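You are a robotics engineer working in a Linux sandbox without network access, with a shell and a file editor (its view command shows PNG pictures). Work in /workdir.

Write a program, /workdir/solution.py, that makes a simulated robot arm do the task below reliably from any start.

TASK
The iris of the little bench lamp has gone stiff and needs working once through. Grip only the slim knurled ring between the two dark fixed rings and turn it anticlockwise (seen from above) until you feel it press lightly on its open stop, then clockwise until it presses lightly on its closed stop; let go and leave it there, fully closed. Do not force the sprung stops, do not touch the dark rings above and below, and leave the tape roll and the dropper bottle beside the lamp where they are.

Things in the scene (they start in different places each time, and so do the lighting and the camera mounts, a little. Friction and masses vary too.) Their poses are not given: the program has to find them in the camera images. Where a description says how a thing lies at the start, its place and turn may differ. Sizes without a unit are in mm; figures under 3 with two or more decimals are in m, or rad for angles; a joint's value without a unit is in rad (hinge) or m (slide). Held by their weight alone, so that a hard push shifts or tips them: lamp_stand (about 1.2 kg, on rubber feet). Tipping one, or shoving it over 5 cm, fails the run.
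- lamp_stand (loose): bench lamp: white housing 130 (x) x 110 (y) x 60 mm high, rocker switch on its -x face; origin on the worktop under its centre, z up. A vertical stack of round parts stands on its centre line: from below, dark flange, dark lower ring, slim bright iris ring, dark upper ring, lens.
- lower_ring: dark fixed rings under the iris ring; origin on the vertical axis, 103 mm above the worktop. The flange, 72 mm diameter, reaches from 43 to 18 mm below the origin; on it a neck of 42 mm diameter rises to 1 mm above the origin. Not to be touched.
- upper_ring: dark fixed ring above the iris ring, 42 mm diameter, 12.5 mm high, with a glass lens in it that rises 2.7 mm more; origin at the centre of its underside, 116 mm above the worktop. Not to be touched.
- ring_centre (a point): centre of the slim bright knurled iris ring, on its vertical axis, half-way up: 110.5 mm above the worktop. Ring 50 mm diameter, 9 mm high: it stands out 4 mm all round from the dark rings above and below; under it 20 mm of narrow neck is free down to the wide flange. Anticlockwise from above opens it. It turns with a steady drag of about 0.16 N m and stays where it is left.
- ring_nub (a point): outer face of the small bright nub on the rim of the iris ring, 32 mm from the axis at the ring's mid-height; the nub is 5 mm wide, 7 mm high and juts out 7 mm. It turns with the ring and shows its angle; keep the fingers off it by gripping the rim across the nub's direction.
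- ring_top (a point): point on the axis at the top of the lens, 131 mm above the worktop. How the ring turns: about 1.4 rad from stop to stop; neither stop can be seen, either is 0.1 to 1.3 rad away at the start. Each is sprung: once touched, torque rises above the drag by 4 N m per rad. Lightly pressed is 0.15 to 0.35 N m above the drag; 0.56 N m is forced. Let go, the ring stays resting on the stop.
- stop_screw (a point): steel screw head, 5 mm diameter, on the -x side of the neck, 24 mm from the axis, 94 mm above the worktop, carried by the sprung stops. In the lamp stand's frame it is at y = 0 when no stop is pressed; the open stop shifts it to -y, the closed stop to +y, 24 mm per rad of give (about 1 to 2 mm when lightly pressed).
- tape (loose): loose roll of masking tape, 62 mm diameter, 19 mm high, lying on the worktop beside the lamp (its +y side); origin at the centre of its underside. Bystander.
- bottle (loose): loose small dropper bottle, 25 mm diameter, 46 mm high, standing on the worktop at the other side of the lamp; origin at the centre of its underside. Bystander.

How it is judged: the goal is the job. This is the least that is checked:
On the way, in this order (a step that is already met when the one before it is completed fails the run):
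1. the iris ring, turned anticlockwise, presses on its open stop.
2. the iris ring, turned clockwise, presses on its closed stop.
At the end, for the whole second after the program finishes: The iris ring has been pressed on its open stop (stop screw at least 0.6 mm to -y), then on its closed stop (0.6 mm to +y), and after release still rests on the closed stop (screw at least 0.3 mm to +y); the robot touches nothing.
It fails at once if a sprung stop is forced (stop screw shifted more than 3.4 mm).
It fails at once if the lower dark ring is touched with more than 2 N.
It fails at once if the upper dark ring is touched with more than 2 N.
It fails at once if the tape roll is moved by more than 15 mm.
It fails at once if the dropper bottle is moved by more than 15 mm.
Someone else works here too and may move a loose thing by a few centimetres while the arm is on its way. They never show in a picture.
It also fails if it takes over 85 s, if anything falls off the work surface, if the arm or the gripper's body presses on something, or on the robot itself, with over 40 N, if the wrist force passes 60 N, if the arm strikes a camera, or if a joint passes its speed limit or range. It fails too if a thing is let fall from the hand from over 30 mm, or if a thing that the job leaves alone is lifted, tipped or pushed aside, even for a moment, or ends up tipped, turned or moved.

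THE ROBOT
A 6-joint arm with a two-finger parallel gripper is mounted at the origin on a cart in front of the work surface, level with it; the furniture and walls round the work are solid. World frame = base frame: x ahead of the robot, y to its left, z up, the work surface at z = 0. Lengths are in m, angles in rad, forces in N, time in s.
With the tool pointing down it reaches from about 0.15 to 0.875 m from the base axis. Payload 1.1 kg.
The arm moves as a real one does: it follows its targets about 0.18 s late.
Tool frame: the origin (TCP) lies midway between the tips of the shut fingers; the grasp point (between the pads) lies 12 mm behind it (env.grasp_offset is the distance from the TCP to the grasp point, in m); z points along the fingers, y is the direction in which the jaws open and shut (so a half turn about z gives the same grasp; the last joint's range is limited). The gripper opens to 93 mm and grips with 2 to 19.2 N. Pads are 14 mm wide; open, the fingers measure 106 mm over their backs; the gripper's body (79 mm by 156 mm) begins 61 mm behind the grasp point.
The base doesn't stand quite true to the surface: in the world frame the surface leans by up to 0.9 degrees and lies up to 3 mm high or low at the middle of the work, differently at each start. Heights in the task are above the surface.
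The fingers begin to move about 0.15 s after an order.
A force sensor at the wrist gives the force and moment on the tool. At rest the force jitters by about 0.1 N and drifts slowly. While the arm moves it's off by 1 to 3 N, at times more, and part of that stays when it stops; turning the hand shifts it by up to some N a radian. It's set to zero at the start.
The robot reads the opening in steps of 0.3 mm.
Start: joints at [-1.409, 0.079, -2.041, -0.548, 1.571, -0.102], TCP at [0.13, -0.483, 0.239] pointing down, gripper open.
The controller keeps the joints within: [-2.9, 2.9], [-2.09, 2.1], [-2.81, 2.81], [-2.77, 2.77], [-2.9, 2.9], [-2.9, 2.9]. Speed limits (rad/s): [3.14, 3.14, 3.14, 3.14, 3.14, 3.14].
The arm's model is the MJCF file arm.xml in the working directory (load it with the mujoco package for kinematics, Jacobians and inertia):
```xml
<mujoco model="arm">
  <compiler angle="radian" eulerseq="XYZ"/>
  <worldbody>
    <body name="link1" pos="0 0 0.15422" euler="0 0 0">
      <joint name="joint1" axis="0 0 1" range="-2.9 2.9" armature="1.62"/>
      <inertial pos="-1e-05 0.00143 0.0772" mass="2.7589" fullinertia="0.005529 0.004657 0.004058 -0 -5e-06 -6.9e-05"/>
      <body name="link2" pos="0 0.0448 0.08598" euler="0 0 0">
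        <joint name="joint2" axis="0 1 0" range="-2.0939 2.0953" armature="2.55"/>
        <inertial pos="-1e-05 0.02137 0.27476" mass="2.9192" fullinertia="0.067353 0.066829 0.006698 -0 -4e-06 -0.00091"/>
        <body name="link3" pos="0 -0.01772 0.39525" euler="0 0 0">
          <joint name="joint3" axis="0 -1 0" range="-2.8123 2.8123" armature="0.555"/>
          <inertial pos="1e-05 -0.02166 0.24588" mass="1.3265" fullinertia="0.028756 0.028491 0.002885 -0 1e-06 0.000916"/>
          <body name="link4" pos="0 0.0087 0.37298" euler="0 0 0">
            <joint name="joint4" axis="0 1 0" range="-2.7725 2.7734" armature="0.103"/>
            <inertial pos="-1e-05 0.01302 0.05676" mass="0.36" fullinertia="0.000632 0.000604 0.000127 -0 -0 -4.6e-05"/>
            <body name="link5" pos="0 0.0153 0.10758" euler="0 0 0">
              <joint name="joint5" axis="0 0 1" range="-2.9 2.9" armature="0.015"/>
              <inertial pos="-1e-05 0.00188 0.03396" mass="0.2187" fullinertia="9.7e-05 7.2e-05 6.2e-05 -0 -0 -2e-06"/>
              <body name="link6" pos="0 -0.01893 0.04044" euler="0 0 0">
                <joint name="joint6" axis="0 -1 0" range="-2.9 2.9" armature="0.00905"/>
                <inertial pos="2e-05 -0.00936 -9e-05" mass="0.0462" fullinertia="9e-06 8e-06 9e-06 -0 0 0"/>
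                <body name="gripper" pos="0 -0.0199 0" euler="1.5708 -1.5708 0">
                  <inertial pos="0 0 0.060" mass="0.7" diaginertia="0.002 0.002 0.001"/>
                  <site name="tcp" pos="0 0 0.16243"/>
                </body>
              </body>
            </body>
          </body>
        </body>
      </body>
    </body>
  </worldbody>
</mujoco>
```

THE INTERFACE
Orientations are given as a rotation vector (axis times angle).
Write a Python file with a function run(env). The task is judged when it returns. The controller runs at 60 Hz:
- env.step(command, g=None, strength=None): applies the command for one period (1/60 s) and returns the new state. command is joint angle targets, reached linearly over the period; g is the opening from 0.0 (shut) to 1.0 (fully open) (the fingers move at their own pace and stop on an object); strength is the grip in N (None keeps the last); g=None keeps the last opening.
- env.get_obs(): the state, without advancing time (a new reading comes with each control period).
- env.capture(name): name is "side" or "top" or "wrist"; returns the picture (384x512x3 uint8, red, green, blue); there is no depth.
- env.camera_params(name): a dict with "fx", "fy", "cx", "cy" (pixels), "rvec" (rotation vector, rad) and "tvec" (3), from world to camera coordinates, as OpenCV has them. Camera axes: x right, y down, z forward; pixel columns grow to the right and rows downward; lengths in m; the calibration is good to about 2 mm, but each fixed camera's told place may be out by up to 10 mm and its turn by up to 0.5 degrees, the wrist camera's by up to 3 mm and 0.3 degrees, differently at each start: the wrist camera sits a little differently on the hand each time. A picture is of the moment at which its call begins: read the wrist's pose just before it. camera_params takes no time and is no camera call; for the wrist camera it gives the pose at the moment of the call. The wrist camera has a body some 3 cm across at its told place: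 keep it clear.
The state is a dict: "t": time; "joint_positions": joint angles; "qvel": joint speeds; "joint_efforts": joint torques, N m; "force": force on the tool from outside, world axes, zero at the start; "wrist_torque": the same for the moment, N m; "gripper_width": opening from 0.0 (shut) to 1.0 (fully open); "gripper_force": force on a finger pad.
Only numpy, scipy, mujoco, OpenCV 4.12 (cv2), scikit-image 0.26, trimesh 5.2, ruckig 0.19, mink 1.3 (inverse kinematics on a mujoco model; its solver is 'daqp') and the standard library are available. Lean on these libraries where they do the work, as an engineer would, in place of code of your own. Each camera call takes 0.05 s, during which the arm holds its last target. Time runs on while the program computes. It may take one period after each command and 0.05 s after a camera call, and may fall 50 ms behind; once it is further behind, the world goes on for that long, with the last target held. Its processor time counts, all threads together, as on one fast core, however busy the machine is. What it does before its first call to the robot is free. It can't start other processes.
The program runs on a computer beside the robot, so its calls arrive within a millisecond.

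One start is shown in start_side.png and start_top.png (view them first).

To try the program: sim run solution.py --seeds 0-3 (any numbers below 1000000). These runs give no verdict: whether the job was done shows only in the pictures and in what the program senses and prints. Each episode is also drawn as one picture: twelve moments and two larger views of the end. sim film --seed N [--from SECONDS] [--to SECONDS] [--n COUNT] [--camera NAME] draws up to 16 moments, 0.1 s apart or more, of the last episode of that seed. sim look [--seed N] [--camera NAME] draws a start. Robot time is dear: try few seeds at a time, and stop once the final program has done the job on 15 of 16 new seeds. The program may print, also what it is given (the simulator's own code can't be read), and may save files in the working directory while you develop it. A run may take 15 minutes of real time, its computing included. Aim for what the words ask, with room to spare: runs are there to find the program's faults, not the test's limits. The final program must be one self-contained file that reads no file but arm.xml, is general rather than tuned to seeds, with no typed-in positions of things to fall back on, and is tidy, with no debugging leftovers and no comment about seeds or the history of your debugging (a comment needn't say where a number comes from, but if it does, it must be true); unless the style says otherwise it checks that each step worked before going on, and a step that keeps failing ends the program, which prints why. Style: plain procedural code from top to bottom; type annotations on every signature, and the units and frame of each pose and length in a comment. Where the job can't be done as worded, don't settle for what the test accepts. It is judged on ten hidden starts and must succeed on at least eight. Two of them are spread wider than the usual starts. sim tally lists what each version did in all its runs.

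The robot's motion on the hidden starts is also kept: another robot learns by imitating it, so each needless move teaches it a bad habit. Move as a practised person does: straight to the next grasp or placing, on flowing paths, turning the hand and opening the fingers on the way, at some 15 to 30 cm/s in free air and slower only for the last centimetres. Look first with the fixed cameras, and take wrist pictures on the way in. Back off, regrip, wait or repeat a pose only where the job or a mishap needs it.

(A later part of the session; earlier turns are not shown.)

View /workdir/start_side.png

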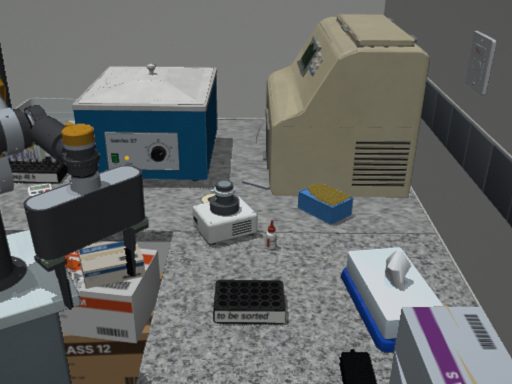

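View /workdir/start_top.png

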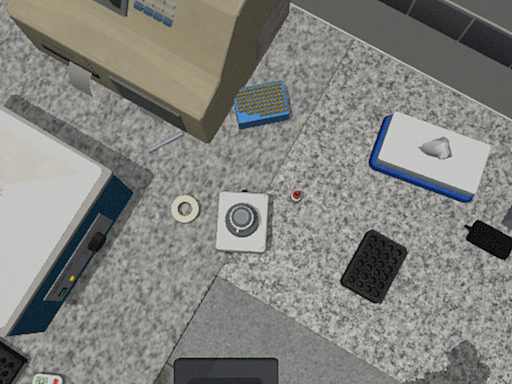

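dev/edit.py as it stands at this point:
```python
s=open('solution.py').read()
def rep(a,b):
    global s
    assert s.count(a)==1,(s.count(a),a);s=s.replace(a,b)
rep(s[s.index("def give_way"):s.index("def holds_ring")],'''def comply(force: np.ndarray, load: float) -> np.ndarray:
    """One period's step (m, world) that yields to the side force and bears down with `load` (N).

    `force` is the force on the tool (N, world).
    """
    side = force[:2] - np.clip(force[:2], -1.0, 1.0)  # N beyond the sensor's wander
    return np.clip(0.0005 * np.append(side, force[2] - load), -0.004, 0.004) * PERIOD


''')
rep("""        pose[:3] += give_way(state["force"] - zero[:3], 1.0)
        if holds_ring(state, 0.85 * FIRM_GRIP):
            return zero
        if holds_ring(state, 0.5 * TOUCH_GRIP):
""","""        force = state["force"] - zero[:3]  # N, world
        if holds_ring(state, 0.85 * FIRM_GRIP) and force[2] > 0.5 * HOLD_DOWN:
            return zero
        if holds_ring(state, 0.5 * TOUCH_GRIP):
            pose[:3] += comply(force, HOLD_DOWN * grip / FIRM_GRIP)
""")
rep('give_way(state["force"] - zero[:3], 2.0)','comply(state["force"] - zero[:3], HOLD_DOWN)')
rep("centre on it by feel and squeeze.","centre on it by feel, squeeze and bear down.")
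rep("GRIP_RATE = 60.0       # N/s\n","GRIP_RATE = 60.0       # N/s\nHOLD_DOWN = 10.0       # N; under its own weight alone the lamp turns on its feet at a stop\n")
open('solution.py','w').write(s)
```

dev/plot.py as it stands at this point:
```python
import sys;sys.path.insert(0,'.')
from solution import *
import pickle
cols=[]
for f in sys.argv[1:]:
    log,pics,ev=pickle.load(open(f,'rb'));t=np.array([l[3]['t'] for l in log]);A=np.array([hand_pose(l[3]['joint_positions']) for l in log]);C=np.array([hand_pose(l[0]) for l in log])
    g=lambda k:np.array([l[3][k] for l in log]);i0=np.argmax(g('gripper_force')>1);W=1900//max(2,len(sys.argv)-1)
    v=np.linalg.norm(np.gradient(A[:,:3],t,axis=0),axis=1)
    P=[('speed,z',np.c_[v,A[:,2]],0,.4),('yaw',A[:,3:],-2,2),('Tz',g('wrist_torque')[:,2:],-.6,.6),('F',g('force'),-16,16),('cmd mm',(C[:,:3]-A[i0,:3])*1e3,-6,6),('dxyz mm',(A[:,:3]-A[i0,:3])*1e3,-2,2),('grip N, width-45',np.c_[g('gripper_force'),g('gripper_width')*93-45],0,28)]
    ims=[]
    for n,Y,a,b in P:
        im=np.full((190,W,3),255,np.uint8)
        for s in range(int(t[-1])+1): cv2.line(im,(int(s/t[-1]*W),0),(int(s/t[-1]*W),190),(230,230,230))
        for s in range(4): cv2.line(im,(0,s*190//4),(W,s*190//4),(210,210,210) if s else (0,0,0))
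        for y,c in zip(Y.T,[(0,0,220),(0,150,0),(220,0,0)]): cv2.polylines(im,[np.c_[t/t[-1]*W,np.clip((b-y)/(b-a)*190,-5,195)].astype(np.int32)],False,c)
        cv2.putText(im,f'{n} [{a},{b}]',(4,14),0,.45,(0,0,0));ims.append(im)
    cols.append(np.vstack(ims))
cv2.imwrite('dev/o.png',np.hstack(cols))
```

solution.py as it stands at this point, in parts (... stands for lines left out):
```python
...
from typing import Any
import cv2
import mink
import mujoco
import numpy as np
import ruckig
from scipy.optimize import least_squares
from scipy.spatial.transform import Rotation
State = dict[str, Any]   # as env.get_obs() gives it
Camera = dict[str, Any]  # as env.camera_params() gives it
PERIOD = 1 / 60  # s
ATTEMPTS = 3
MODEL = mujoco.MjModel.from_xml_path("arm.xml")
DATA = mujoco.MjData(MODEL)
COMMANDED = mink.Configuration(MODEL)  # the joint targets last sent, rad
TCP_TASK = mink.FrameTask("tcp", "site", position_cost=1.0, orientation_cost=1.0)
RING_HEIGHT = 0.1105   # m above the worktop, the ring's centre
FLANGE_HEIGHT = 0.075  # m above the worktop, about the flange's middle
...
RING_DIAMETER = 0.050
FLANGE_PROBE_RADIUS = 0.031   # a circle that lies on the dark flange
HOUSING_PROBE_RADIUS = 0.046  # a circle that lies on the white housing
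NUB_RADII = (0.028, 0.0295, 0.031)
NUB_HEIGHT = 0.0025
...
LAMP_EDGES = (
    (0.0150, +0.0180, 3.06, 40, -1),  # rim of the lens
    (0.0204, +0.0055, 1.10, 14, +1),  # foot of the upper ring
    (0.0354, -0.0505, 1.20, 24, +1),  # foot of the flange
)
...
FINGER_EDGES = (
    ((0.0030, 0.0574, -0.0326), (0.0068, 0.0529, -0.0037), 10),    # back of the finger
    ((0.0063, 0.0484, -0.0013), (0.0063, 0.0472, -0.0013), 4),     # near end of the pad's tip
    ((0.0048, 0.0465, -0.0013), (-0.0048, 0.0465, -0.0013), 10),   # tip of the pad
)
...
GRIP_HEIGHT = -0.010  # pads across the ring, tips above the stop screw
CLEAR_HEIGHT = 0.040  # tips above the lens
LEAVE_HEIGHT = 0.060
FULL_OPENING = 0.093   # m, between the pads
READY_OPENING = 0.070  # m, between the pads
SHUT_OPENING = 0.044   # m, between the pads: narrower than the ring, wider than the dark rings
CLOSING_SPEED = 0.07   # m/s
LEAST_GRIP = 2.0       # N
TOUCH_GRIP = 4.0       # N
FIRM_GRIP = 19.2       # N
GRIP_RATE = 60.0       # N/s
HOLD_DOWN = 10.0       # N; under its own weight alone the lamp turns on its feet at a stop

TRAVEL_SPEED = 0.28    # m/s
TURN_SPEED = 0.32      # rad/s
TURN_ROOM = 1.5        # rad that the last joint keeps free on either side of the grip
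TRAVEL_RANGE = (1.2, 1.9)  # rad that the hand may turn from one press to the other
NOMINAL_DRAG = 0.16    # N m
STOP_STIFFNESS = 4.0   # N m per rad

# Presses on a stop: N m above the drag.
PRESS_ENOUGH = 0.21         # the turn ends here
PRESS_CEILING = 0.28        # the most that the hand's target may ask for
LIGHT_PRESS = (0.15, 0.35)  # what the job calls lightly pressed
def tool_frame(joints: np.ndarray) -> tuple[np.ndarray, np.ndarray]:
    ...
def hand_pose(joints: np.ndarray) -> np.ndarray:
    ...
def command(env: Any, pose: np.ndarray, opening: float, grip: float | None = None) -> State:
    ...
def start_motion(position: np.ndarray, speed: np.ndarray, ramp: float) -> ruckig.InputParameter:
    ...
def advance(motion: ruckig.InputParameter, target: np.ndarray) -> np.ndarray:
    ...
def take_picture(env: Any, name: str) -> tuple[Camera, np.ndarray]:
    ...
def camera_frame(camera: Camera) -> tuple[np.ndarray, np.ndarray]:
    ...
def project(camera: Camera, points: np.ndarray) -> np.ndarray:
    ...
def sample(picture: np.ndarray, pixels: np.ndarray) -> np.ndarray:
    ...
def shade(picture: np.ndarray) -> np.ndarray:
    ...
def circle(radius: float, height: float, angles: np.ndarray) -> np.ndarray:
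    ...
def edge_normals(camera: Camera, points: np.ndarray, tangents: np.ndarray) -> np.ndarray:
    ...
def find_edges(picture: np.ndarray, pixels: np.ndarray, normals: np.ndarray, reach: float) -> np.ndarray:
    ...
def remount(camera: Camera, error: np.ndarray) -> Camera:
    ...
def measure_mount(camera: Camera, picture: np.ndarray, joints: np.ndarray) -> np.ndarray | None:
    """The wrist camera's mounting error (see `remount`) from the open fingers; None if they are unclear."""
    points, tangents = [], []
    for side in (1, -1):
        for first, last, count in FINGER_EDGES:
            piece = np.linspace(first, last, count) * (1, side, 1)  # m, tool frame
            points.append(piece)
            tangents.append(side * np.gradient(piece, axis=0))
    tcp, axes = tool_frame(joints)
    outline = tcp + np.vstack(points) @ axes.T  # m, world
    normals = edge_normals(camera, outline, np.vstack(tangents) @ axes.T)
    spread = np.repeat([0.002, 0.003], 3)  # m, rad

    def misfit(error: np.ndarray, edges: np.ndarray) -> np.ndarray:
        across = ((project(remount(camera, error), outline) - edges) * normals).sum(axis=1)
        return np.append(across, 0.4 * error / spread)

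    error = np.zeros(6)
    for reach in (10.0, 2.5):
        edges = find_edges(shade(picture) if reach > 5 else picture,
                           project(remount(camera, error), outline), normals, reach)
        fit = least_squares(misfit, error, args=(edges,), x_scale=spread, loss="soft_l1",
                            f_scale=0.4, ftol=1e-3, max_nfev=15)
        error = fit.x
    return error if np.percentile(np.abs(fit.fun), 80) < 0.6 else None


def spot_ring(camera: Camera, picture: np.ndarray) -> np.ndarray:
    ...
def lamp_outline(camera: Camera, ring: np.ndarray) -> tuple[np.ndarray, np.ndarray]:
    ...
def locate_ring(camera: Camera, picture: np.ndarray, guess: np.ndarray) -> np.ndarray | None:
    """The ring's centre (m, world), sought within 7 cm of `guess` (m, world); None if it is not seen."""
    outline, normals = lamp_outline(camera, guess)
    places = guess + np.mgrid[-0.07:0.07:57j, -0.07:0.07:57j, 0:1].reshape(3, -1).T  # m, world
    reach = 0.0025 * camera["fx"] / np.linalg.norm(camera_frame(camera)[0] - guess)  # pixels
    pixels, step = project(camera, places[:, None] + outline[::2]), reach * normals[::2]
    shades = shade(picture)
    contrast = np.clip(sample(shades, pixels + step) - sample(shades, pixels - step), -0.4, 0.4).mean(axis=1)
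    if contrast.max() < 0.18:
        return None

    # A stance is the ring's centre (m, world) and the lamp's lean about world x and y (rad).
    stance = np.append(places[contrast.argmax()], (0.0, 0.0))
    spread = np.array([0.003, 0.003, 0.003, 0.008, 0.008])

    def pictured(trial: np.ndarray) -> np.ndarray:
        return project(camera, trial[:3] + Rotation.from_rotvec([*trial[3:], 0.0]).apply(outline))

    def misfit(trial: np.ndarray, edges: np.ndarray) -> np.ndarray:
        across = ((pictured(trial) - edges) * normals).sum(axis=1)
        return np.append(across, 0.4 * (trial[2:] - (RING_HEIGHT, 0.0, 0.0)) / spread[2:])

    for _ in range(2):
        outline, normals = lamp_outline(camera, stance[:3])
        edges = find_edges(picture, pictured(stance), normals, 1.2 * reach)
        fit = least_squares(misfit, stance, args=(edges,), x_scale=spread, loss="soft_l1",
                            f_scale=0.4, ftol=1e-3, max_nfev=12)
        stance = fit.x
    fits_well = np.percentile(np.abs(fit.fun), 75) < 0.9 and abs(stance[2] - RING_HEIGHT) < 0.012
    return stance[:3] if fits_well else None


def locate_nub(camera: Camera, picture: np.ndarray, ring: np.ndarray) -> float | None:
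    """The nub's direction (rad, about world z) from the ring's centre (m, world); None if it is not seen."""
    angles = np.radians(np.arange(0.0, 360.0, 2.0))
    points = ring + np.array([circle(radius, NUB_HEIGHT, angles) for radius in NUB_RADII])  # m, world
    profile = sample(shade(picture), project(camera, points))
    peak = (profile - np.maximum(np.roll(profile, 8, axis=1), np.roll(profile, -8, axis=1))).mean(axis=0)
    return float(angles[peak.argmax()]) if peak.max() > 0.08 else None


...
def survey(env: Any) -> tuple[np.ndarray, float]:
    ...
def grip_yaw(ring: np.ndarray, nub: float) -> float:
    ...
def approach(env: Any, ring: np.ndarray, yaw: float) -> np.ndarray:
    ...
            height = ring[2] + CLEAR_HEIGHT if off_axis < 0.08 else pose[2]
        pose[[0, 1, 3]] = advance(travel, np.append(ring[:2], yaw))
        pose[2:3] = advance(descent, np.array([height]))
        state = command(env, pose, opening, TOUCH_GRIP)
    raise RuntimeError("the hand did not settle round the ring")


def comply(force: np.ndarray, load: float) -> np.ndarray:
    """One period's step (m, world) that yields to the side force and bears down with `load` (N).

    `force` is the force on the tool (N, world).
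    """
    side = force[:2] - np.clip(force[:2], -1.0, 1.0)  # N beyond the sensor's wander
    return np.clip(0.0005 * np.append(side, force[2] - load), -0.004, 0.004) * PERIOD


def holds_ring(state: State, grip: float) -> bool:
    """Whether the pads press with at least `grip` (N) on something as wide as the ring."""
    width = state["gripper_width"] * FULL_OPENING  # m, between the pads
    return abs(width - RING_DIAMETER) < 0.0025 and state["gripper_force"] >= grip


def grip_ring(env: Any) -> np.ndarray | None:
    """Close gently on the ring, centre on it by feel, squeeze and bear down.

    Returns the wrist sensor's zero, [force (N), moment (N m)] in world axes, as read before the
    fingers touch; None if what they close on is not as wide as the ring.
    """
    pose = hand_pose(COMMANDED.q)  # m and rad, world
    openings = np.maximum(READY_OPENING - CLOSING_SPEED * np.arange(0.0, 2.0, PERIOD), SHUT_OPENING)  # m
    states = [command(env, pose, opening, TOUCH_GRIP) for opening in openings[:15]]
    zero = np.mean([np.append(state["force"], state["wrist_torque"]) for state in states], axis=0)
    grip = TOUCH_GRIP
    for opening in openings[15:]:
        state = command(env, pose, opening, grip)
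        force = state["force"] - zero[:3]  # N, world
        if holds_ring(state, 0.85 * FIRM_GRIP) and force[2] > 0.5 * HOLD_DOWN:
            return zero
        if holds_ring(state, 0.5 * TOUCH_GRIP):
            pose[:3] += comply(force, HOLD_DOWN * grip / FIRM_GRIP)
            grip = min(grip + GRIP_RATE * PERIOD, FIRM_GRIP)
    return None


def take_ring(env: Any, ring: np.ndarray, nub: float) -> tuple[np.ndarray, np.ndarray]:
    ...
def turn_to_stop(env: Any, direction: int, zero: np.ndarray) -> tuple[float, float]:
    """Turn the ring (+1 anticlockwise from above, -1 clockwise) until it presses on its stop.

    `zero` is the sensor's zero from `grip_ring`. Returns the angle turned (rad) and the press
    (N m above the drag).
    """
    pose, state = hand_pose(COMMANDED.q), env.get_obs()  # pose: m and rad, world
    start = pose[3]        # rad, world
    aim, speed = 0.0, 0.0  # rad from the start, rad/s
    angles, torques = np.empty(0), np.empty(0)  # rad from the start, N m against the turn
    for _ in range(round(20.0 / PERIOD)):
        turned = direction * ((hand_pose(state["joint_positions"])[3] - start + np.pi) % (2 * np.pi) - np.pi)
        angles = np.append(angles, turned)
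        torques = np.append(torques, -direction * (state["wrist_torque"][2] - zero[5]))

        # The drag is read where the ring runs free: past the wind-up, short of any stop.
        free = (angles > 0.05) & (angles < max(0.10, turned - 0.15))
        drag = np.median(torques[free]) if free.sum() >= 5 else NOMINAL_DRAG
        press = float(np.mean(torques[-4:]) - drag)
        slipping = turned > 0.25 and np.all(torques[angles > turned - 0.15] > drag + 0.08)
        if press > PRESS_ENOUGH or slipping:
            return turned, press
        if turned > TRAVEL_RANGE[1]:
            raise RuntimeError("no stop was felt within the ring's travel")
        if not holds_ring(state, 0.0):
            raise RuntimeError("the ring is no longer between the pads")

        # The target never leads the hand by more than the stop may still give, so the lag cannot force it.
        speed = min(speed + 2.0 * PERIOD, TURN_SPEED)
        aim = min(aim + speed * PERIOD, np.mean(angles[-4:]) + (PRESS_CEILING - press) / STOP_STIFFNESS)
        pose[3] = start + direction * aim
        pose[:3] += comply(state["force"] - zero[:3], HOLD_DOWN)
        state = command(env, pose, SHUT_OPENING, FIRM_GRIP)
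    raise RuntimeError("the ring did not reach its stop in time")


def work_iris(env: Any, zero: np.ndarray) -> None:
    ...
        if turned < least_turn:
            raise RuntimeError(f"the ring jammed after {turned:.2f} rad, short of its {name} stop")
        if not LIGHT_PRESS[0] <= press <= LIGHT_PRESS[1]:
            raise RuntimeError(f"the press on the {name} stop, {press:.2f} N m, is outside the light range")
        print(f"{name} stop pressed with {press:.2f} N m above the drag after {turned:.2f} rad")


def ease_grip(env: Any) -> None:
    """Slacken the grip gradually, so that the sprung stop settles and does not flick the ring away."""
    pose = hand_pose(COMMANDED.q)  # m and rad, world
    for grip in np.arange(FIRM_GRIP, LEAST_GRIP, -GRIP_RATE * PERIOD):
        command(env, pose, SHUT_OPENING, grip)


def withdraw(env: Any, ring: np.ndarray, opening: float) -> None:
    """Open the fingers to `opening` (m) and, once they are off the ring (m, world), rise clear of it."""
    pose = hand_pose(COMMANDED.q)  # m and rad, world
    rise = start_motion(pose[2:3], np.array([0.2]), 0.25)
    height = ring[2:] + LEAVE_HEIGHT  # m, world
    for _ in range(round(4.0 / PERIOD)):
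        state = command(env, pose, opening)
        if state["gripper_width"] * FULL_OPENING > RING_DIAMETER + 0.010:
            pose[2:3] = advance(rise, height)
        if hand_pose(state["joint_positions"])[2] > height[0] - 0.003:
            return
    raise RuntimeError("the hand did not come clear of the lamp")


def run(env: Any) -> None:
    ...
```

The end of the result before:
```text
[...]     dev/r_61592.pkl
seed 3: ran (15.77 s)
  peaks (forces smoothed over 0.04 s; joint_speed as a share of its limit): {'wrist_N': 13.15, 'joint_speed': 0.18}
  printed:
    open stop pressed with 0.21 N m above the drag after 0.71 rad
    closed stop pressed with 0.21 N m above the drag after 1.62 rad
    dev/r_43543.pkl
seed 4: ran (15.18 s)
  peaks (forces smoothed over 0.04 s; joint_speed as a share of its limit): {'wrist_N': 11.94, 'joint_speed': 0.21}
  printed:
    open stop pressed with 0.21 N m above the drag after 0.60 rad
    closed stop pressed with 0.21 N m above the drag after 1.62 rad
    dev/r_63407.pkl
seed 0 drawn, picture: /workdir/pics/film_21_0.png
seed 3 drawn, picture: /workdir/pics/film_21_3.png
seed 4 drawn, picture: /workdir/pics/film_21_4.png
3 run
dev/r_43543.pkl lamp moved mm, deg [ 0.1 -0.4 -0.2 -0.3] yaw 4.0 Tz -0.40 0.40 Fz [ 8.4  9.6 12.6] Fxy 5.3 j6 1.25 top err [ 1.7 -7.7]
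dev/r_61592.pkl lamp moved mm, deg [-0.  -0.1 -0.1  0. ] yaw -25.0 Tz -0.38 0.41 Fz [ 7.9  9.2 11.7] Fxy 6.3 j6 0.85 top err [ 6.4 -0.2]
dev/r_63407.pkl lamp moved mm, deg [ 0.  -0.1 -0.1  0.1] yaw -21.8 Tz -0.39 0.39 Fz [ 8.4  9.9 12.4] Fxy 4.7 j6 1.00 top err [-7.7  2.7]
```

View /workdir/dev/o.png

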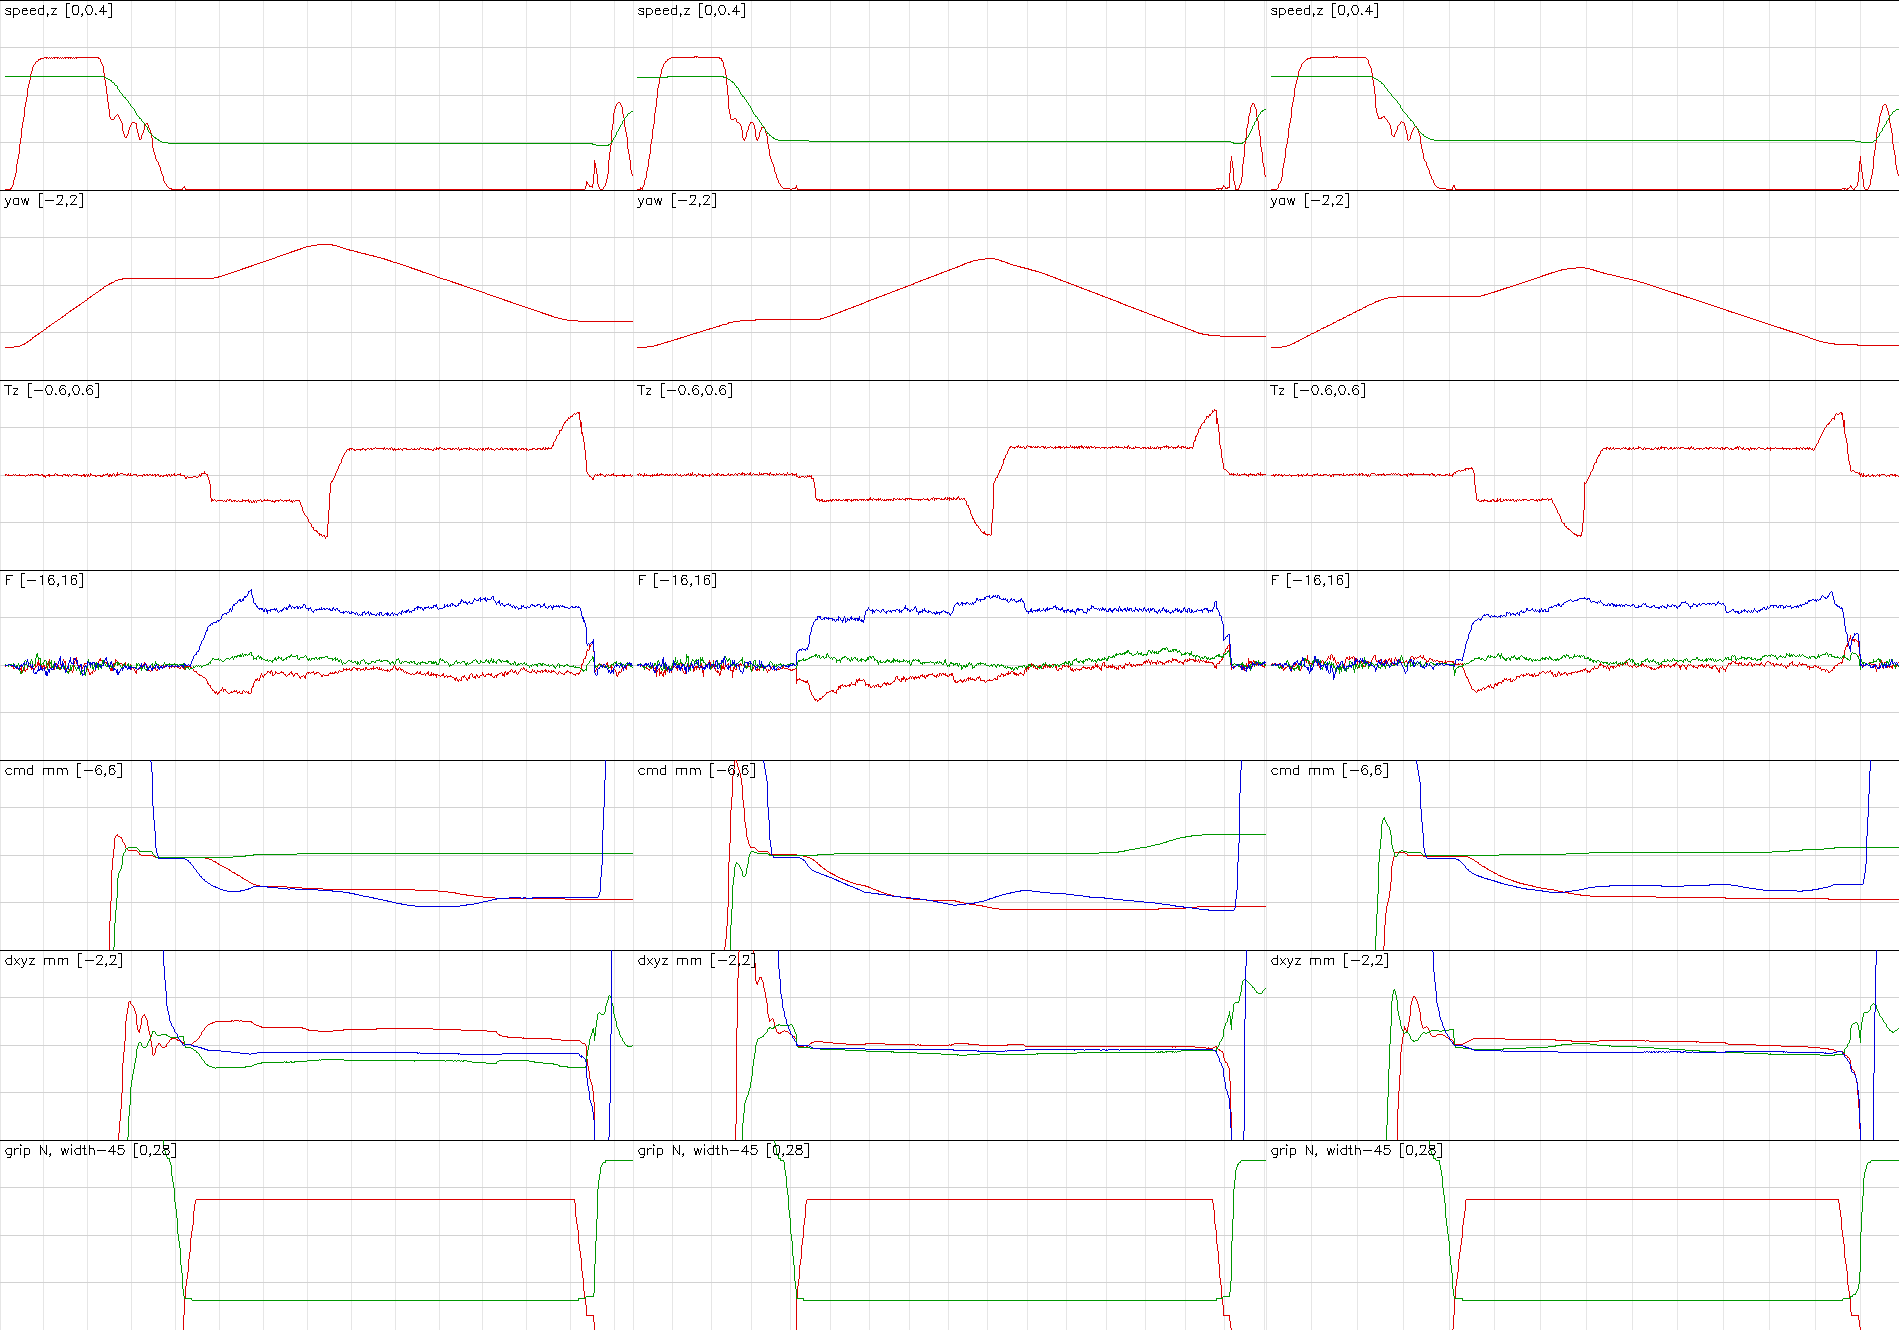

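```bash
cd /workdir; cat > dev/edit.py <<'E'
s=open('solution.py').read()
def rep(a,b):
    global s
    assert s.count(a)==1,(s.count(a),a);s=s.replace(a,b)
rep(s[s.index("def comply"):s.index("def holds_ring")],'''def comply(pose: np.ndarray, force: np.ndarray, load: float) -> np.ndarray:
    """One period's step (m, world) that yields to the side force and bears down with `load` (N).

    `pose` is the hand pose (m and rad, world) and `force` the force on the tool (N, world).
    """
    side = force[:2] - np.clip(force[:2], -1.0, 1.0)  # N beyond the sensor's wander, world
    lift = force[2] - load  # N
    # The wrist flexes outwards under load, so the target moves inwards as it moves down.
    level = side + 0.8 * lift * pose[:2] / np.linalg.norm(pose[:2])
    return np.clip(COMPLIANCE * np.append(level, lift), -COMPLY_SPEED, COMPLY_SPEED) * PERIOD


''')
rep("comply(force, HOLD","comply(pose, force, HOLD");rep('comply(state["force"]','comply(pose, state["force"]')
rep("on its feet at a stop\n","on its feet at a stop\nCOMPLIANCE = 0.0005    # m/s per N of force error\nCOMPLY_SPEED = 0.004   # m/s at most\n")
rep("force[2] > 0.5 * HOLD_DOWN","force[2] > 0.6 * HOLD_DOWN")
rep("np.arange(0.0, 2.0, PERIOD)","np.arange(0.0, 3.0, PERIOD)")
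rep("TURN_ROOM = 1.5 ","TURN_ROOM = 1.6 ")
rep("None if what they close on is not as wide as the ring.","None if they get no firm hold on something as wide as the ring.")
rep(s[s.index("def ease_grip"):s.index("def withdraw")],'''def ease_grip(env: Any) -> None:
    """Take the load off and slacken the grip gradually, so that the sprung stop does not flick the ring."""
    loaded = hand_pose(COMMANDED.q)                        # m and rad, world
    relaxed = hand_pose(env.get_obs()["joint_positions"])  # m and rad, world
    relaxed[3] = np.unwrap([loaded[3], relaxed[3]])[1]
    for step, grip in enumerate(np.arange(FIRM_GRIP, LEAST_GRIP, -GRIP_RATE * PERIOD), start=1):
        command(env, loaded + min(step / 6, 1.0) * (relaxed - loaded), SHUT_OPENING, grip)


''')
open('solution.py','w').write(s)
E
python dev/edit.py; rm dev/r_*
cat > dev/regrip.py <<'E'

_r2=run
def run(env):
    _r2(env)
    p=hand_pose(COMMANDED.q)
    for i in range(60):command(env,p,FULL_OPENING)
    ring=approach(env,p[:3]-[0,0,LEAVE_HEIGHT],p[3]);z=grip_ring(env);p=hand_pose(COMMANDED.q);y0=hand_pose(env.get_obs()['joint_positions'])[3];out=[]
    for i in range(100):
        p[3]+=.001;s=command(env,p,SHUT_OPENING,FIRM_GRIP);out.append((hand_pose(s['joint_positions'])[3]-y0,z[5]-s['wrist_torque'][2]))
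    print('regrip',np.array(out).reshape(20,5,2).mean(1).round(3).tolist(),'.')
E
cat solution.py dev/wrap.py dev/regrip.py > dev/t.py; sim run dev/t.py --seeds 5,6 | grep -v '\]$'; python dev/plot.py dev/r_*.pkl;python dev/h.py dev/r_*.pkl
```

View /workdir/dev/o.png

```text
seed 5: ran (20.33 s)
  peaks (forces smoothed over 0.04 s; joint_speed as a share of its limit): {'wrist_N': 11.24, 'joint_speed': 0.18}
  printed:
    open stop pressed with 0.21 N m above the drag after 0.50 rad
    closed stop pressed with 0.21 N m above the drag after 1.63 rad
    dev/r_90769.pkl
    regrip [[0.0, -0.009], [0.001, -0.003], [0.004, 0.003], [0.008, 0.014], [0.013, 0.023], [0.018, 0.031], [0.023, 0.048], [0.027, 0.062], [0.032, 0.07], [0.037, 0.074], [0.042, 0.086], [0.047, 0.093], [0.052, 0.102], [0.057, 0.113], [0.062, 0.12], [0.067, 0.128], [0.072, 0.142], [0.077, 0.148], [0.082, 0.151], [0.087, 0.152]] .
seed 6: ran (19.68 s)
  peaks (forces smoothed over 0.04 s; joint_speed as a share of its limit): {'wrist_N': 11.63, 'joint_speed': 0.19}
  printed:
    open stop pressed with 0.21 N m above the drag after 0.24 rad
    closed stop pressed with 0.21 N m above the drag after 1.61 rad
    dev/r_33657.pkl
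    regrip [[-0.0, -0.019], [0.001, -0.008], [0.004, 0.005], [0.008, 0.017], [0.012, 0.029], [0.017, 0.043], [0.022, 0.051], [0.027, 0.063], [0.032, 0.076], [0.037, 0.084], [0.041, 0.095], [0.046, 0.102], [0.051, 0.11], [0.056, 0.12], [0.061, 0.131], [0.066, 0.141], [0.071, 0.146], [0.076, 0.155], [0.081, 0.161], [0.086, 0.155]] .
seed 5 drawn, picture: /workdir/pics/film_23_5.png
seed 6 drawn, picture: /workdir/pics/film_23_6.png
2 run
dev/r_33657.pkl lamp moved mm, deg [ 0.  -0.4  0.1 -0.1] yaw -6.9 Tz -0.43 0.38 Fz [ 7.6  9.7 12.1] Fxy 1.9 j6 0.84 top err [ 1.  -2.8]
dev/r_90769.pkl lamp moved mm, deg [ 0.  -0.4 -0.1 -0.4] yaw -11.0 Tz -0.39 0.40 Fz [ 8.3 10.  11.3] Fxy 2.5 j6 0.96 top err [-2.3 -0.1]
```

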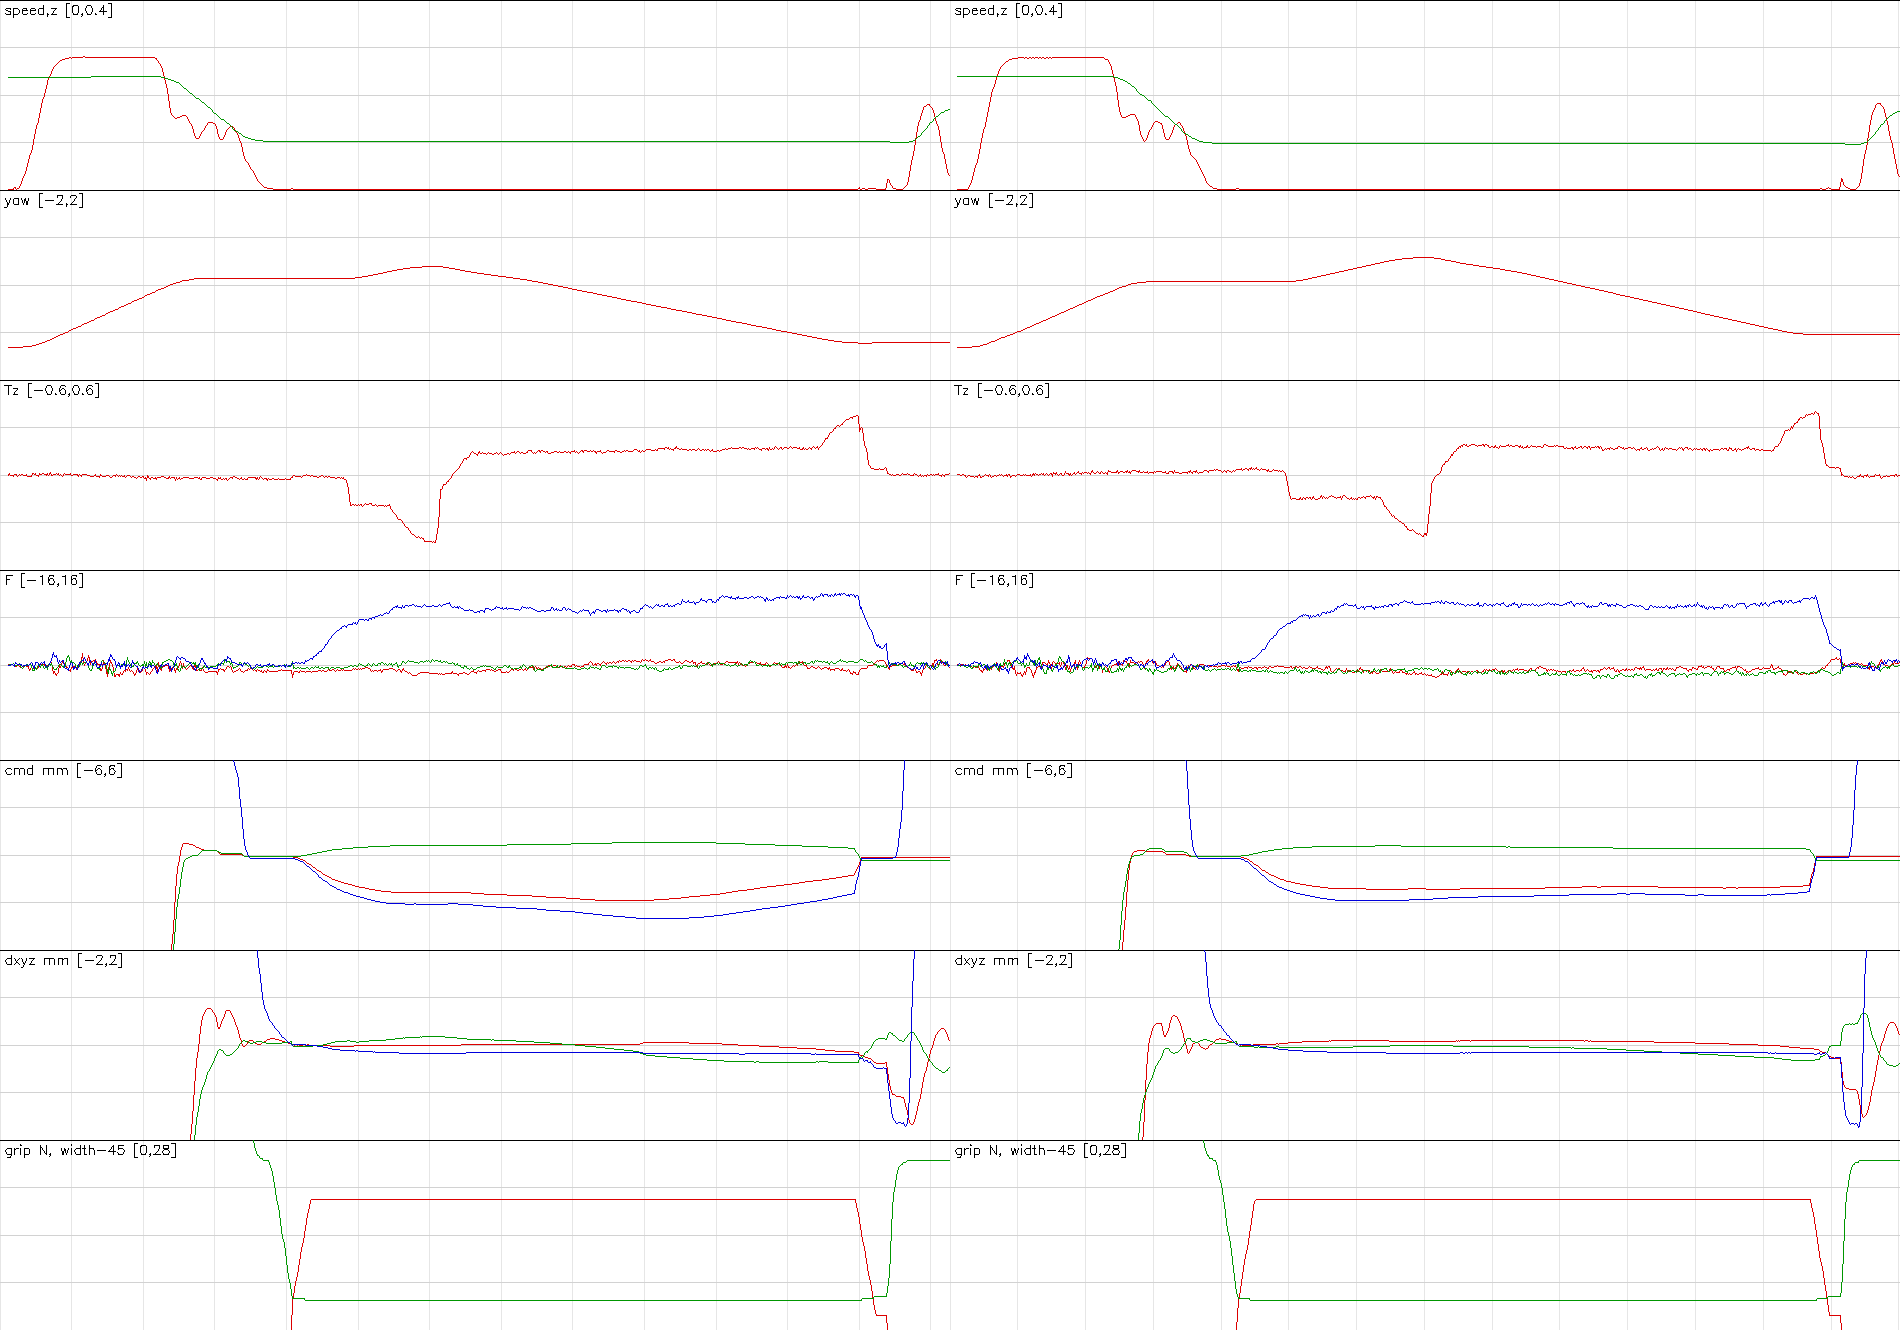

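```bash
cd /workdir; cat > dev/screw.py <<'E'

import pickle
def run(env):
    COMMANDED.update(env.get_obs()["joint_positions"]);ring,nub=survey(env);V=[]
    def go(t,T):
        p=hand_pose(COMMANDED.q);n=int(T*60)
        for i in range(n+40):
            s=min(1,i/n);command(env,p+(t-p)*s*s*(3-2*s),FULL_OPENING)
    v=np.r_[ring[:2]+[-.02,.02],.15,-2.7];h=np.r_[ring[:2],.2,0]
    def view(): go(v,2.5);V.append((env.camera_params('wrist'),np.mean([env.capture('wrist') for _ in range(3)],0)))
    go(h,2.5);view();go(h,2.5)
    ring,z=take_ring(env,ring,nub);work_iris(env,z);ease_grip(env);withdraw(env,ring,FULL_OPENING);view()
    pickle.dump((ring,V),open('dev/screw.pkl','wb'))
E
cat solution.py dev/screw.py > dev/t.py; sim run dev/t.py --seeds 6
cat > dev/i.py <<'E'
import sys;sys.path.insert(0,'.')
from solution import *
import pickle
ring,V=pickle.load(open('dev/screw.pkl','rb'));out=[];a=np.radians(-6.9);ex=np.array([np.cos(a),np.sin(a),0]);ey=np.array([-np.sin(a),np.cos(a),0])
for c,im in V:
    im=im.astype(np.float32);g=im.mean(2);r=locate_ring(c,g,ring);print(r)
    Z,Y=np.mgrid[.008:-.008:481j,-.008:.008:481j]
    P=r-.024*ex+[0,0,-.0165]+Y[...,None]*ey+Z[...,None]*[0,0,1];s=sample(g,project(c,P))
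    u,v=project(c,P[240,240]).astype(int);t=cv2.cvtColor(np.clip(s*1.6,0,255),cv2.COLOR_GRAY2RGB);t[:,::30,0]=200;t[:,240]=(0,255,0)
    out.append(np.hstack([cv2.resize(im[v-50:v+70,u-60:u+60],(481,481),interpolation=cv2.INTER_CUBIC),t]))
cv2.imwrite('dev/o2.png',np.clip(np.vstack(out),0,255).astype(np.uint8)[...,::-1])
E
python dev/i.py
```

View /workdir/dev/o2.png

```text
seed 6: ran (25.33 s)
  peaks (forces smoothed over 0.04 s; joint_speed as a share of its limit): {'wrist_N': 13.9, 'joint_speed': 0.52}
  printed:
    open stop pressed with 0.21 N m above the drag after 0.24 rad
    closed stop pressed with 0.21 N m above the drag after 1.61 rad
seed 6 drawn, picture: /workdir/pics/film_24_6.png
1 run
[ 0.57848148 -0.17860523  0.11449791]
[ 0.57849304 -0.17861138  0.11446932]
```

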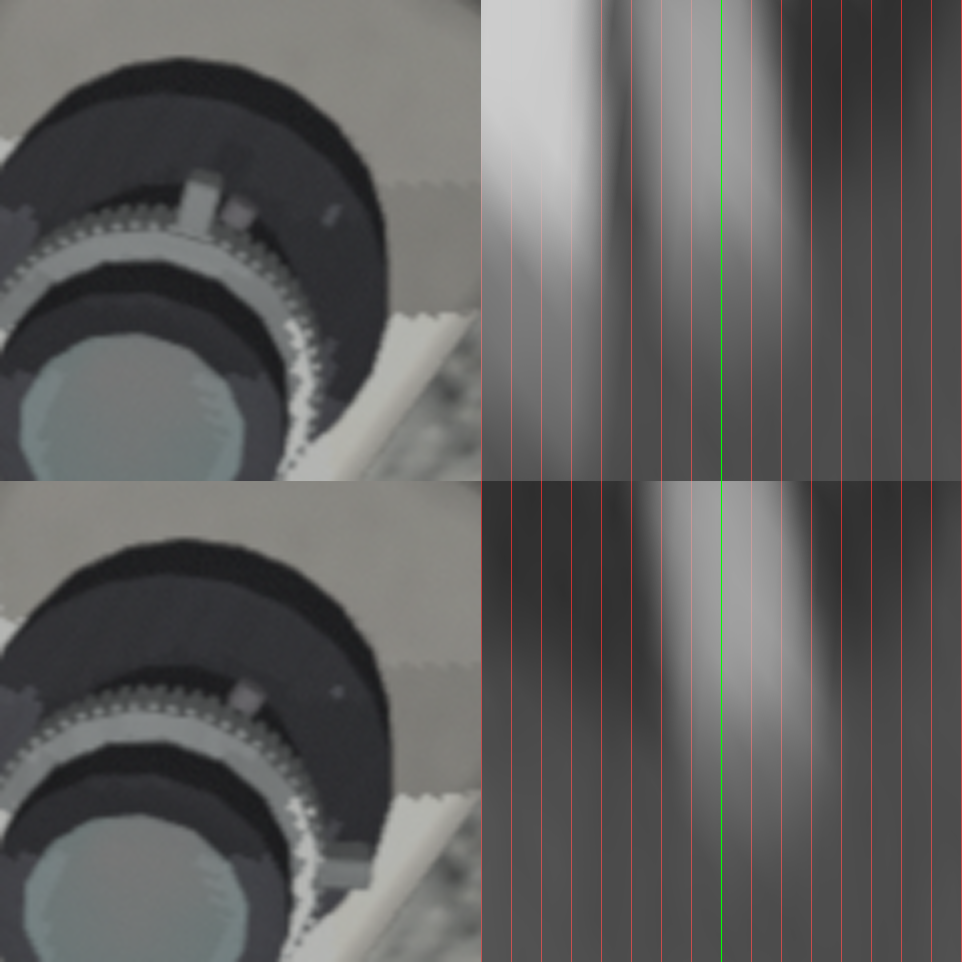

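```bash
cd /workdir; rm dev/r_*; cat solution.py dev/wrap.py > dev/t.py; sim run dev/t.py --seeds 100-105 | grep -v 'drawn\|printed'; python dev/h.py dev/r_*.pkl
```

```text
seed 100: ran (16.67 s)
  peaks (forces smoothed over 0.04 s; joint_speed as a share of its limit): {'wrist_N': 13.36, 'joint_speed': 0.2}
    open stop pressed with 0.21 N m above the drag after 0.84 rad
    closed stop pressed with 0.21 N m above the drag after 1.62 rad
    0.0 [  130.  -482.   238. -1307.] [ 581.3 -117.3  110.7]
    mount [-0.4  0.7 -0.1 -2.6  3.6  4.9]
    2.4 [ 535. -155.  238. -522.] None
    mount [-0.4  0.7 -0.1 -2.7  3.7  4.5]
    2.73 [ 575. -122.  214. -414.] [ 586.4 -102.7  109.9]
    3.07 [ 582. -117.  174. -385.] [ 585.6 -102.8  108.8]
    3.4 [ 585. -105.  149. -383.] [ 585.5 -102.9  109.4]
    3.73 [ 586. -103.  122. -384.] [ 585.3 -103.3  108.9]
    dev/r_91197.pkl
seed 101: ran (17.15 s)
  peaks (forces smoothed over 0.04 s; joint_speed as a share of its limit): {'wrist_N': 11.6, 'joint_speed': 0.19}
    open stop pressed with 0.21 N m above the drag after 1.05 rad
    closed stop pressed with 0.21 N m above the drag after 1.62 rad
    0.0 [  130.  -482.   238. -1307.] [ 611.1 -160.2  110.2]
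    mount [-0.   0.2 -1.  -3.8  3.5 -0.3]
    2.4 [ 563. -192.  237. -343.] [ 610.5 -159.1  110. ]
    mount [-0.1  0.3 -1.  -3.3  4.  -0.7]
    2.73 [ 604. -164.  212. -211.] [ 610.7 -158.9  110.3]
    3.07 [ 611. -160.  170. -177.] [ 610.5 -159.   109.7]
    3.4 [ 611. -159.  128. -175.] [ 610.1 -159.2  109. ]
    dev/r_43685.pkl
seed 102: ran (16.67 s)
  peaks (forces smoothed over 0.04 s; joint_speed as a share of its limit): {'wrist_N': 12.69, 'joint_speed': 0.21}
    open stop pressed with 0.21 N m above the drag after 0.95 rad
    closed stop pressed with 0.21 N m above the drag after 1.62 rad
    0.0 [  130.  -483.   238. -1307.] [555.7 -44.6 111.2]
    mount [-0.7 -2.9  1.7 -2.3  4.3  1.2]
    2.52 [ 515.  -86.  238. -302.] [545.6 -50.8 110. ]
    mount [-0.8 -2.9  1.8 -2.2  4.6  0.8]
    2.85 [ 550.  -50.  213. -175.] [545.6 -50.6 110. ]
    3.18 [ 551.  -47.  172. -143.] [545.3 -50.7 109.2]
    3.52 [ 547.  -49.  130. -138.] [545.2 -50.9 108.9]
    dev/r_85227.pkl
seed 103: ran (15.16 s, 0.06 s of it while the program computed)
  peaks (forces smoothed over 0.04 s; joint_speed as a share of its limit): {'wrist_N': 10.58, 'joint_speed': 0.2}
    open stop pressed with 0.21 N m above the drag after 0.51 rad
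    closed stop pressed with 0.21 N m above the drag after 1.62 rad
    0.0 [  130.  -483.   238. -1307.] [ 527.8 -102.9  109.7]
    mount [ 0.3 -0.2  0.1 -3.9  7.5  0.9]
    2.36 [ 486. -143.  238.  347.] [ 527.3 -119.4  109.4]
    mount [ 0.2 -0.2  0.  -3.6  8.2  1. ]
    2.69 [ 523. -108.  213.  556.] [ 526.8 -118.9  108.6]
    3.02 [ 528. -109.  173.  593.] [ 526.8 -119.3  107.9]
    3.36 [ 528. -117.  131.  595.] [ 527.  -119.7  107.8]
    dev/r_66066.pkl
seed 104: ran (16.12 s)
  peaks (forces smoothed over 0.04 s; joint_speed as a share of its limit): {'wrist_N': 12.39, 'joint_speed': 0.2}
    open stop pressed with 0.21 N m above the drag after 0.78 rad
    closed stop pressed with 0.21 N m above the drag after 1.62 rad
    0.0 [  130.  -482.   238. -1307.] [ 570.7 -119.4  111.1]
    mount [-1.6  0.5 -0.6 -2.2  7.1  1.1]
    2.37 [ 525. -157.  238. -283.] [ 582.1 -123.4  110.4]
    mount [-1.5  0.4 -0.6 -2.2  6.6  1.2]
    2.7 [ 565. -125.  214. -143.] [ 582.  -123.2  110.1]
    3.03 [ 581. -123.  174. -109.] [ 581.8 -123.3  109.5]
    3.37 [ 583. -123.  131. -104.] [ 581.6 -123.5  109.3]
    dev/r_07643.pkl
seed 105: ran (16.42 s)
  peaks (forces smoothed over 0.04 s; joint_speed as a share of its limit): {'wrist_N': 12.74, 'joint_speed': 0.2}
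    open stop pressed with 0.21 N m above the drag after 0.75 rad
    closed stop pressed with 0.21 N m above the drag after 1.62 rad
    0.0 [  130.  -483.   238. -1307.] [580.4 -48.5 112.9]
    mount [ 2.3 -1.5 -1.1 -1.9  3.3 -3.2]
    2.57 [ 538.  -89.  238. -303.] [572.3 -61.6 116.7]
    mount [ 2.4 -1.5 -1.  -1.9  2.7 -3.2]
    2.9 [ 575.  -54.  213. -176.] [571.7 -61.4 113.8]
    3.23 [ 577.  -54.  173. -145.] [571.2 -61.9 113.3]
    3.57 [ 573.  -61.  133. -140.] [571.  -61.9 112.7]
    dev/r_15098.pkl
6 run
dev/r_07643.pkl lamp moved mm, deg [-0.  -0.3  0.   0.3] yaw -20.0 Tz -0.40 0.39 Fz [ 7.7  9.9 12.4] Fxy 2.2 j6 0.97 top err [-10.9   4.1]
dev/r_15098.pkl lamp moved mm, deg [-0.2  0.1  0.1  0. ] yaw -0.0 Tz -0.42 0.37 Fz [ 7.7 10.2 12.9] Fxy 3.0 j6 0.82 top err [ 9.4 13.4]
dev/r_43685.pkl lamp moved mm, deg [-0.2 -0.3 -0.5 -0.1] yaw 4.5 Tz -0.42 0.36 Fz [ 8.2 10.2 11.8] Fxy 2.7 j6 1.21 top err [ 1. -1.]
dev/r_66066.pkl lamp moved mm, deg [ 0.  -0.3 -0.3  0.2] yaw 17.9 Tz -0.39 0.39 Fz [ 8.4  9.6 10.6] Fxy 2.5 j6 1.43 top err [ 0.8 16.8]
dev/r_85227.pkl lamp moved mm, deg [-0.  -0.3  0.3  0. ] yaw -10.4 Tz -0.40 0.39 Fz [ 8.5 10.2 12.9] Fxy 2.5 j6 1.00 top err [10.5  6.3]
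dev/r_91197.pkl lamp moved mm, deg [-0.3 -0.3  0.5 -0.3] yaw -23.6 Tz -0.40 0.39 Fz [ 7.9 10.1 13.8] Fxy 2.5 j6 0.90 top err [ -4. -14.]
```

```bash
cd /workdir; cat > dev/m.py <<'E'
import pickle,glob
s=open('solution.py').read()
s=s.replace("    return float(angles[peak","    print('nub %.2f second %.2f'%(peak.max(),np.roll(peak,-peak.argmax())[12:-12].max()),end=' | ')\n    return float(angles[peak")
s=s.replace("    fits_well =","    print('c%.2f r%.2f z%.0f'%(contrast.max(),np.percentile(np.abs(fit.fun), 75),stance[2]*1e3),end=' | ')\n    fits_well =")
s=s.replace("    return error if","    print('m%.2f'%np.percentile(np.abs(fit.fun), 80),end=' | ')\n    return error if")
exec(s);G=lambda im:cv2.cvtColor(im.astype(np.float32),cv2.COLOR_RGB2GRAY)
for f in sorted(glob.glob('dev/r_*.pkl')):
    log,pics,ev=pickle.load(open(f,'rb'));_,o,c,im=pics[0];L=locate_ring(c,G(im),spot_ring(c,G(im)));locate_nub(c,G(im),L)
    for k in (3,4):m=measure_mount(pics[2][2],np.mean([G(p[3]) for p in pics[1:k]],0),pics[2][1]['joint_positions'])
    for p in pics[2:4]+pics[-2:-1]:locate_ring(remount(p[2],m),G(p[3]),L)
    print()
E
python dev/m.py; mkdir -p dev/old; mv dev/r_* dev/old
cat > dev/inj1.py <<'E'

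_s=survey
def survey(env):
    r,n=_s(env);return r+[-.035,-.03,0],n
E
cat > dev/inj2.py <<'E'

_s=survey
def survey(env):
    r,n=_s(env);return r+[.02,.035,0],n+np.pi/2
E
for k in 1 2; do cat solution.py dev/inj$k.py dev/wrap.py > dev/t.py; sim run dev/t.py --seeds $((k+101)) | grep -v 'drawn\|printed'; done;  python dev/h.py dev/r_*.pkl
```

```text
c0.38 r0.22 z111 | nub 0.92 second 0.09 | m0.32 | m0.30 | c0.39 r0.23 z110 | c0.38 r0.22 z110 | c0.40 r0.35 z109 | 
c0.38 r0.25 z113 | nub 0.77 second 0.13 | m0.26 | m0.22 | c0.40 r0.35 z117 | c0.40 r0.27 z114 | c0.40 r0.37 z113 | 
c0.40 r0.25 z110 | nub 0.97 second 0.10 | m0.28 | m0.27 | c0.40 r0.21 z110 | c0.40 r0.39 z110 | c0.40 r0.33 z109 | 
c0.40 r0.23 z110 | nub 0.76 second 0.08 | m0.45 | m0.41 | c0.40 r0.37 z109 | c0.40 r0.26 z109 | c0.40 r0.39 z108 | 
c0.38 r0.26 z111 | nub 0.79 second 0.07 | m0.32 | m0.32 | c0.40 r0.28 z110 | c0.40 r0.25 z110 | c0.40 r0.36 z109 | 
c0.38 r0.16 z111 | nub 0.70 second 0.10 | m0.29 | m0.27 | c0.34 r1.06 z115 | c0.40 r0.30 z110 | c0.40 r0.45 z109 | 
seed 102: ran (16.58 s)
  peaks (forces smoothed over 0.04 s; joint_speed as a share of its limit): {'wrist_N': 12.12, 'joint_speed': 0.21}
    open stop pressed with 0.21 N m above the drag after 0.95 rad
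    closed stop pressed with 0.22 N m above the drag after 1.62 rad
    0.0 [  130.  -483.   238. -1307.] [555.7 -44.6 111.2]
    mount [-0.9 -2.9  1.7 -2.5  5.3  0.9]
    2.35 [ 480. -116.  238. -308.] [545.7 -50.9 110.1]
    mount [-0.9 -3.   1.8 -2.6  5.5  0.8]
    2.68 [ 517.  -78.  213. -176.] [545.7 -50.9 110.2]
    3.02 [ 540.  -56.  172. -143.] [545.5 -50.8 109.7]
    3.35 [ 546.  -51.  130. -138.] [545.3 -50.9 109. ]
    dev/r_85227.pkl
1 run
seed 103: ran (21.28 s)
  peaks (forces smoothed over 0.04 s; joint_speed as a share of its limit): {'wrist_N': 12.92, 'joint_speed': 0.37}
    open stop pressed with 0.21 N m above the drag after 0.51 rad
    closed stop pressed with 0.21 N m above the drag after 1.62 rad
    0.0 [  130.  -483.   238. -1307.] [ 527.8 -102.9  109.7]
    mount [ 0.7 -0.1  0.  -3.1  5.9  1.5]
    2.43 [  506.  -109.   238. -1030.] [ 527.2 -119.9  108.8]
    mount [ 0.8 -0.1  0.1 -3.5  5.5  1.6]
    2.77 [ 542.  -73.  213. -999.] [ 527.1 -119.7  108.3]
    3.1 [ 543.  -76.  172. -989.] [ 526.9 -119.8  107.8]
    3.43 [ 533. -107.  150. -984.] [ 526.8 -119.8  107.4]
    3.77 [ 528. -119.  140. -978.] [ 526.9 -119.9  107.6]
    4.1 [ 527. -120.  108. -977.] [ 526.7 -120.   107.3]
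    mount [ 1.4 -0.1  0.2 -3.2  2.   2.5]
    8.27 [ 527. -120.  165. -977.] [ 528.1 -119.5  107.6]
    mount [ 1.4 -0.1  0.2 -3.2  2.1  2.4]
    8.6 [ 528. -120.  166. -959.] [ 528.  -119.5  107.6]
    8.93 [ 528. -120.  147. -762.] [ 528.  -119.5  107.6]
    9.27 [ 529. -120.  112. -409.] [ 528.  -119.6  107.4]
    dev/r_66066.pkl
1 run
dev/r_66066.pkl lamp moved mm, deg [ 0.  -0.1  0.  -0.5] yaw 18.7 Tz -0.39 0.39 Fz [ 8.  10.1 12.8] Fxy 1.7 j6 0.98 top err [-0.2 16.7]
dev/r_85227.pkl lamp moved mm, deg [-0.1 -0.2 -0.2  0.4] yaw -10.7 Tz -0.39 0.39 Fz [ 8.4 10.4 12. ] Fxy 2.7 j6 1.00 top err [10.4  6.3]
```

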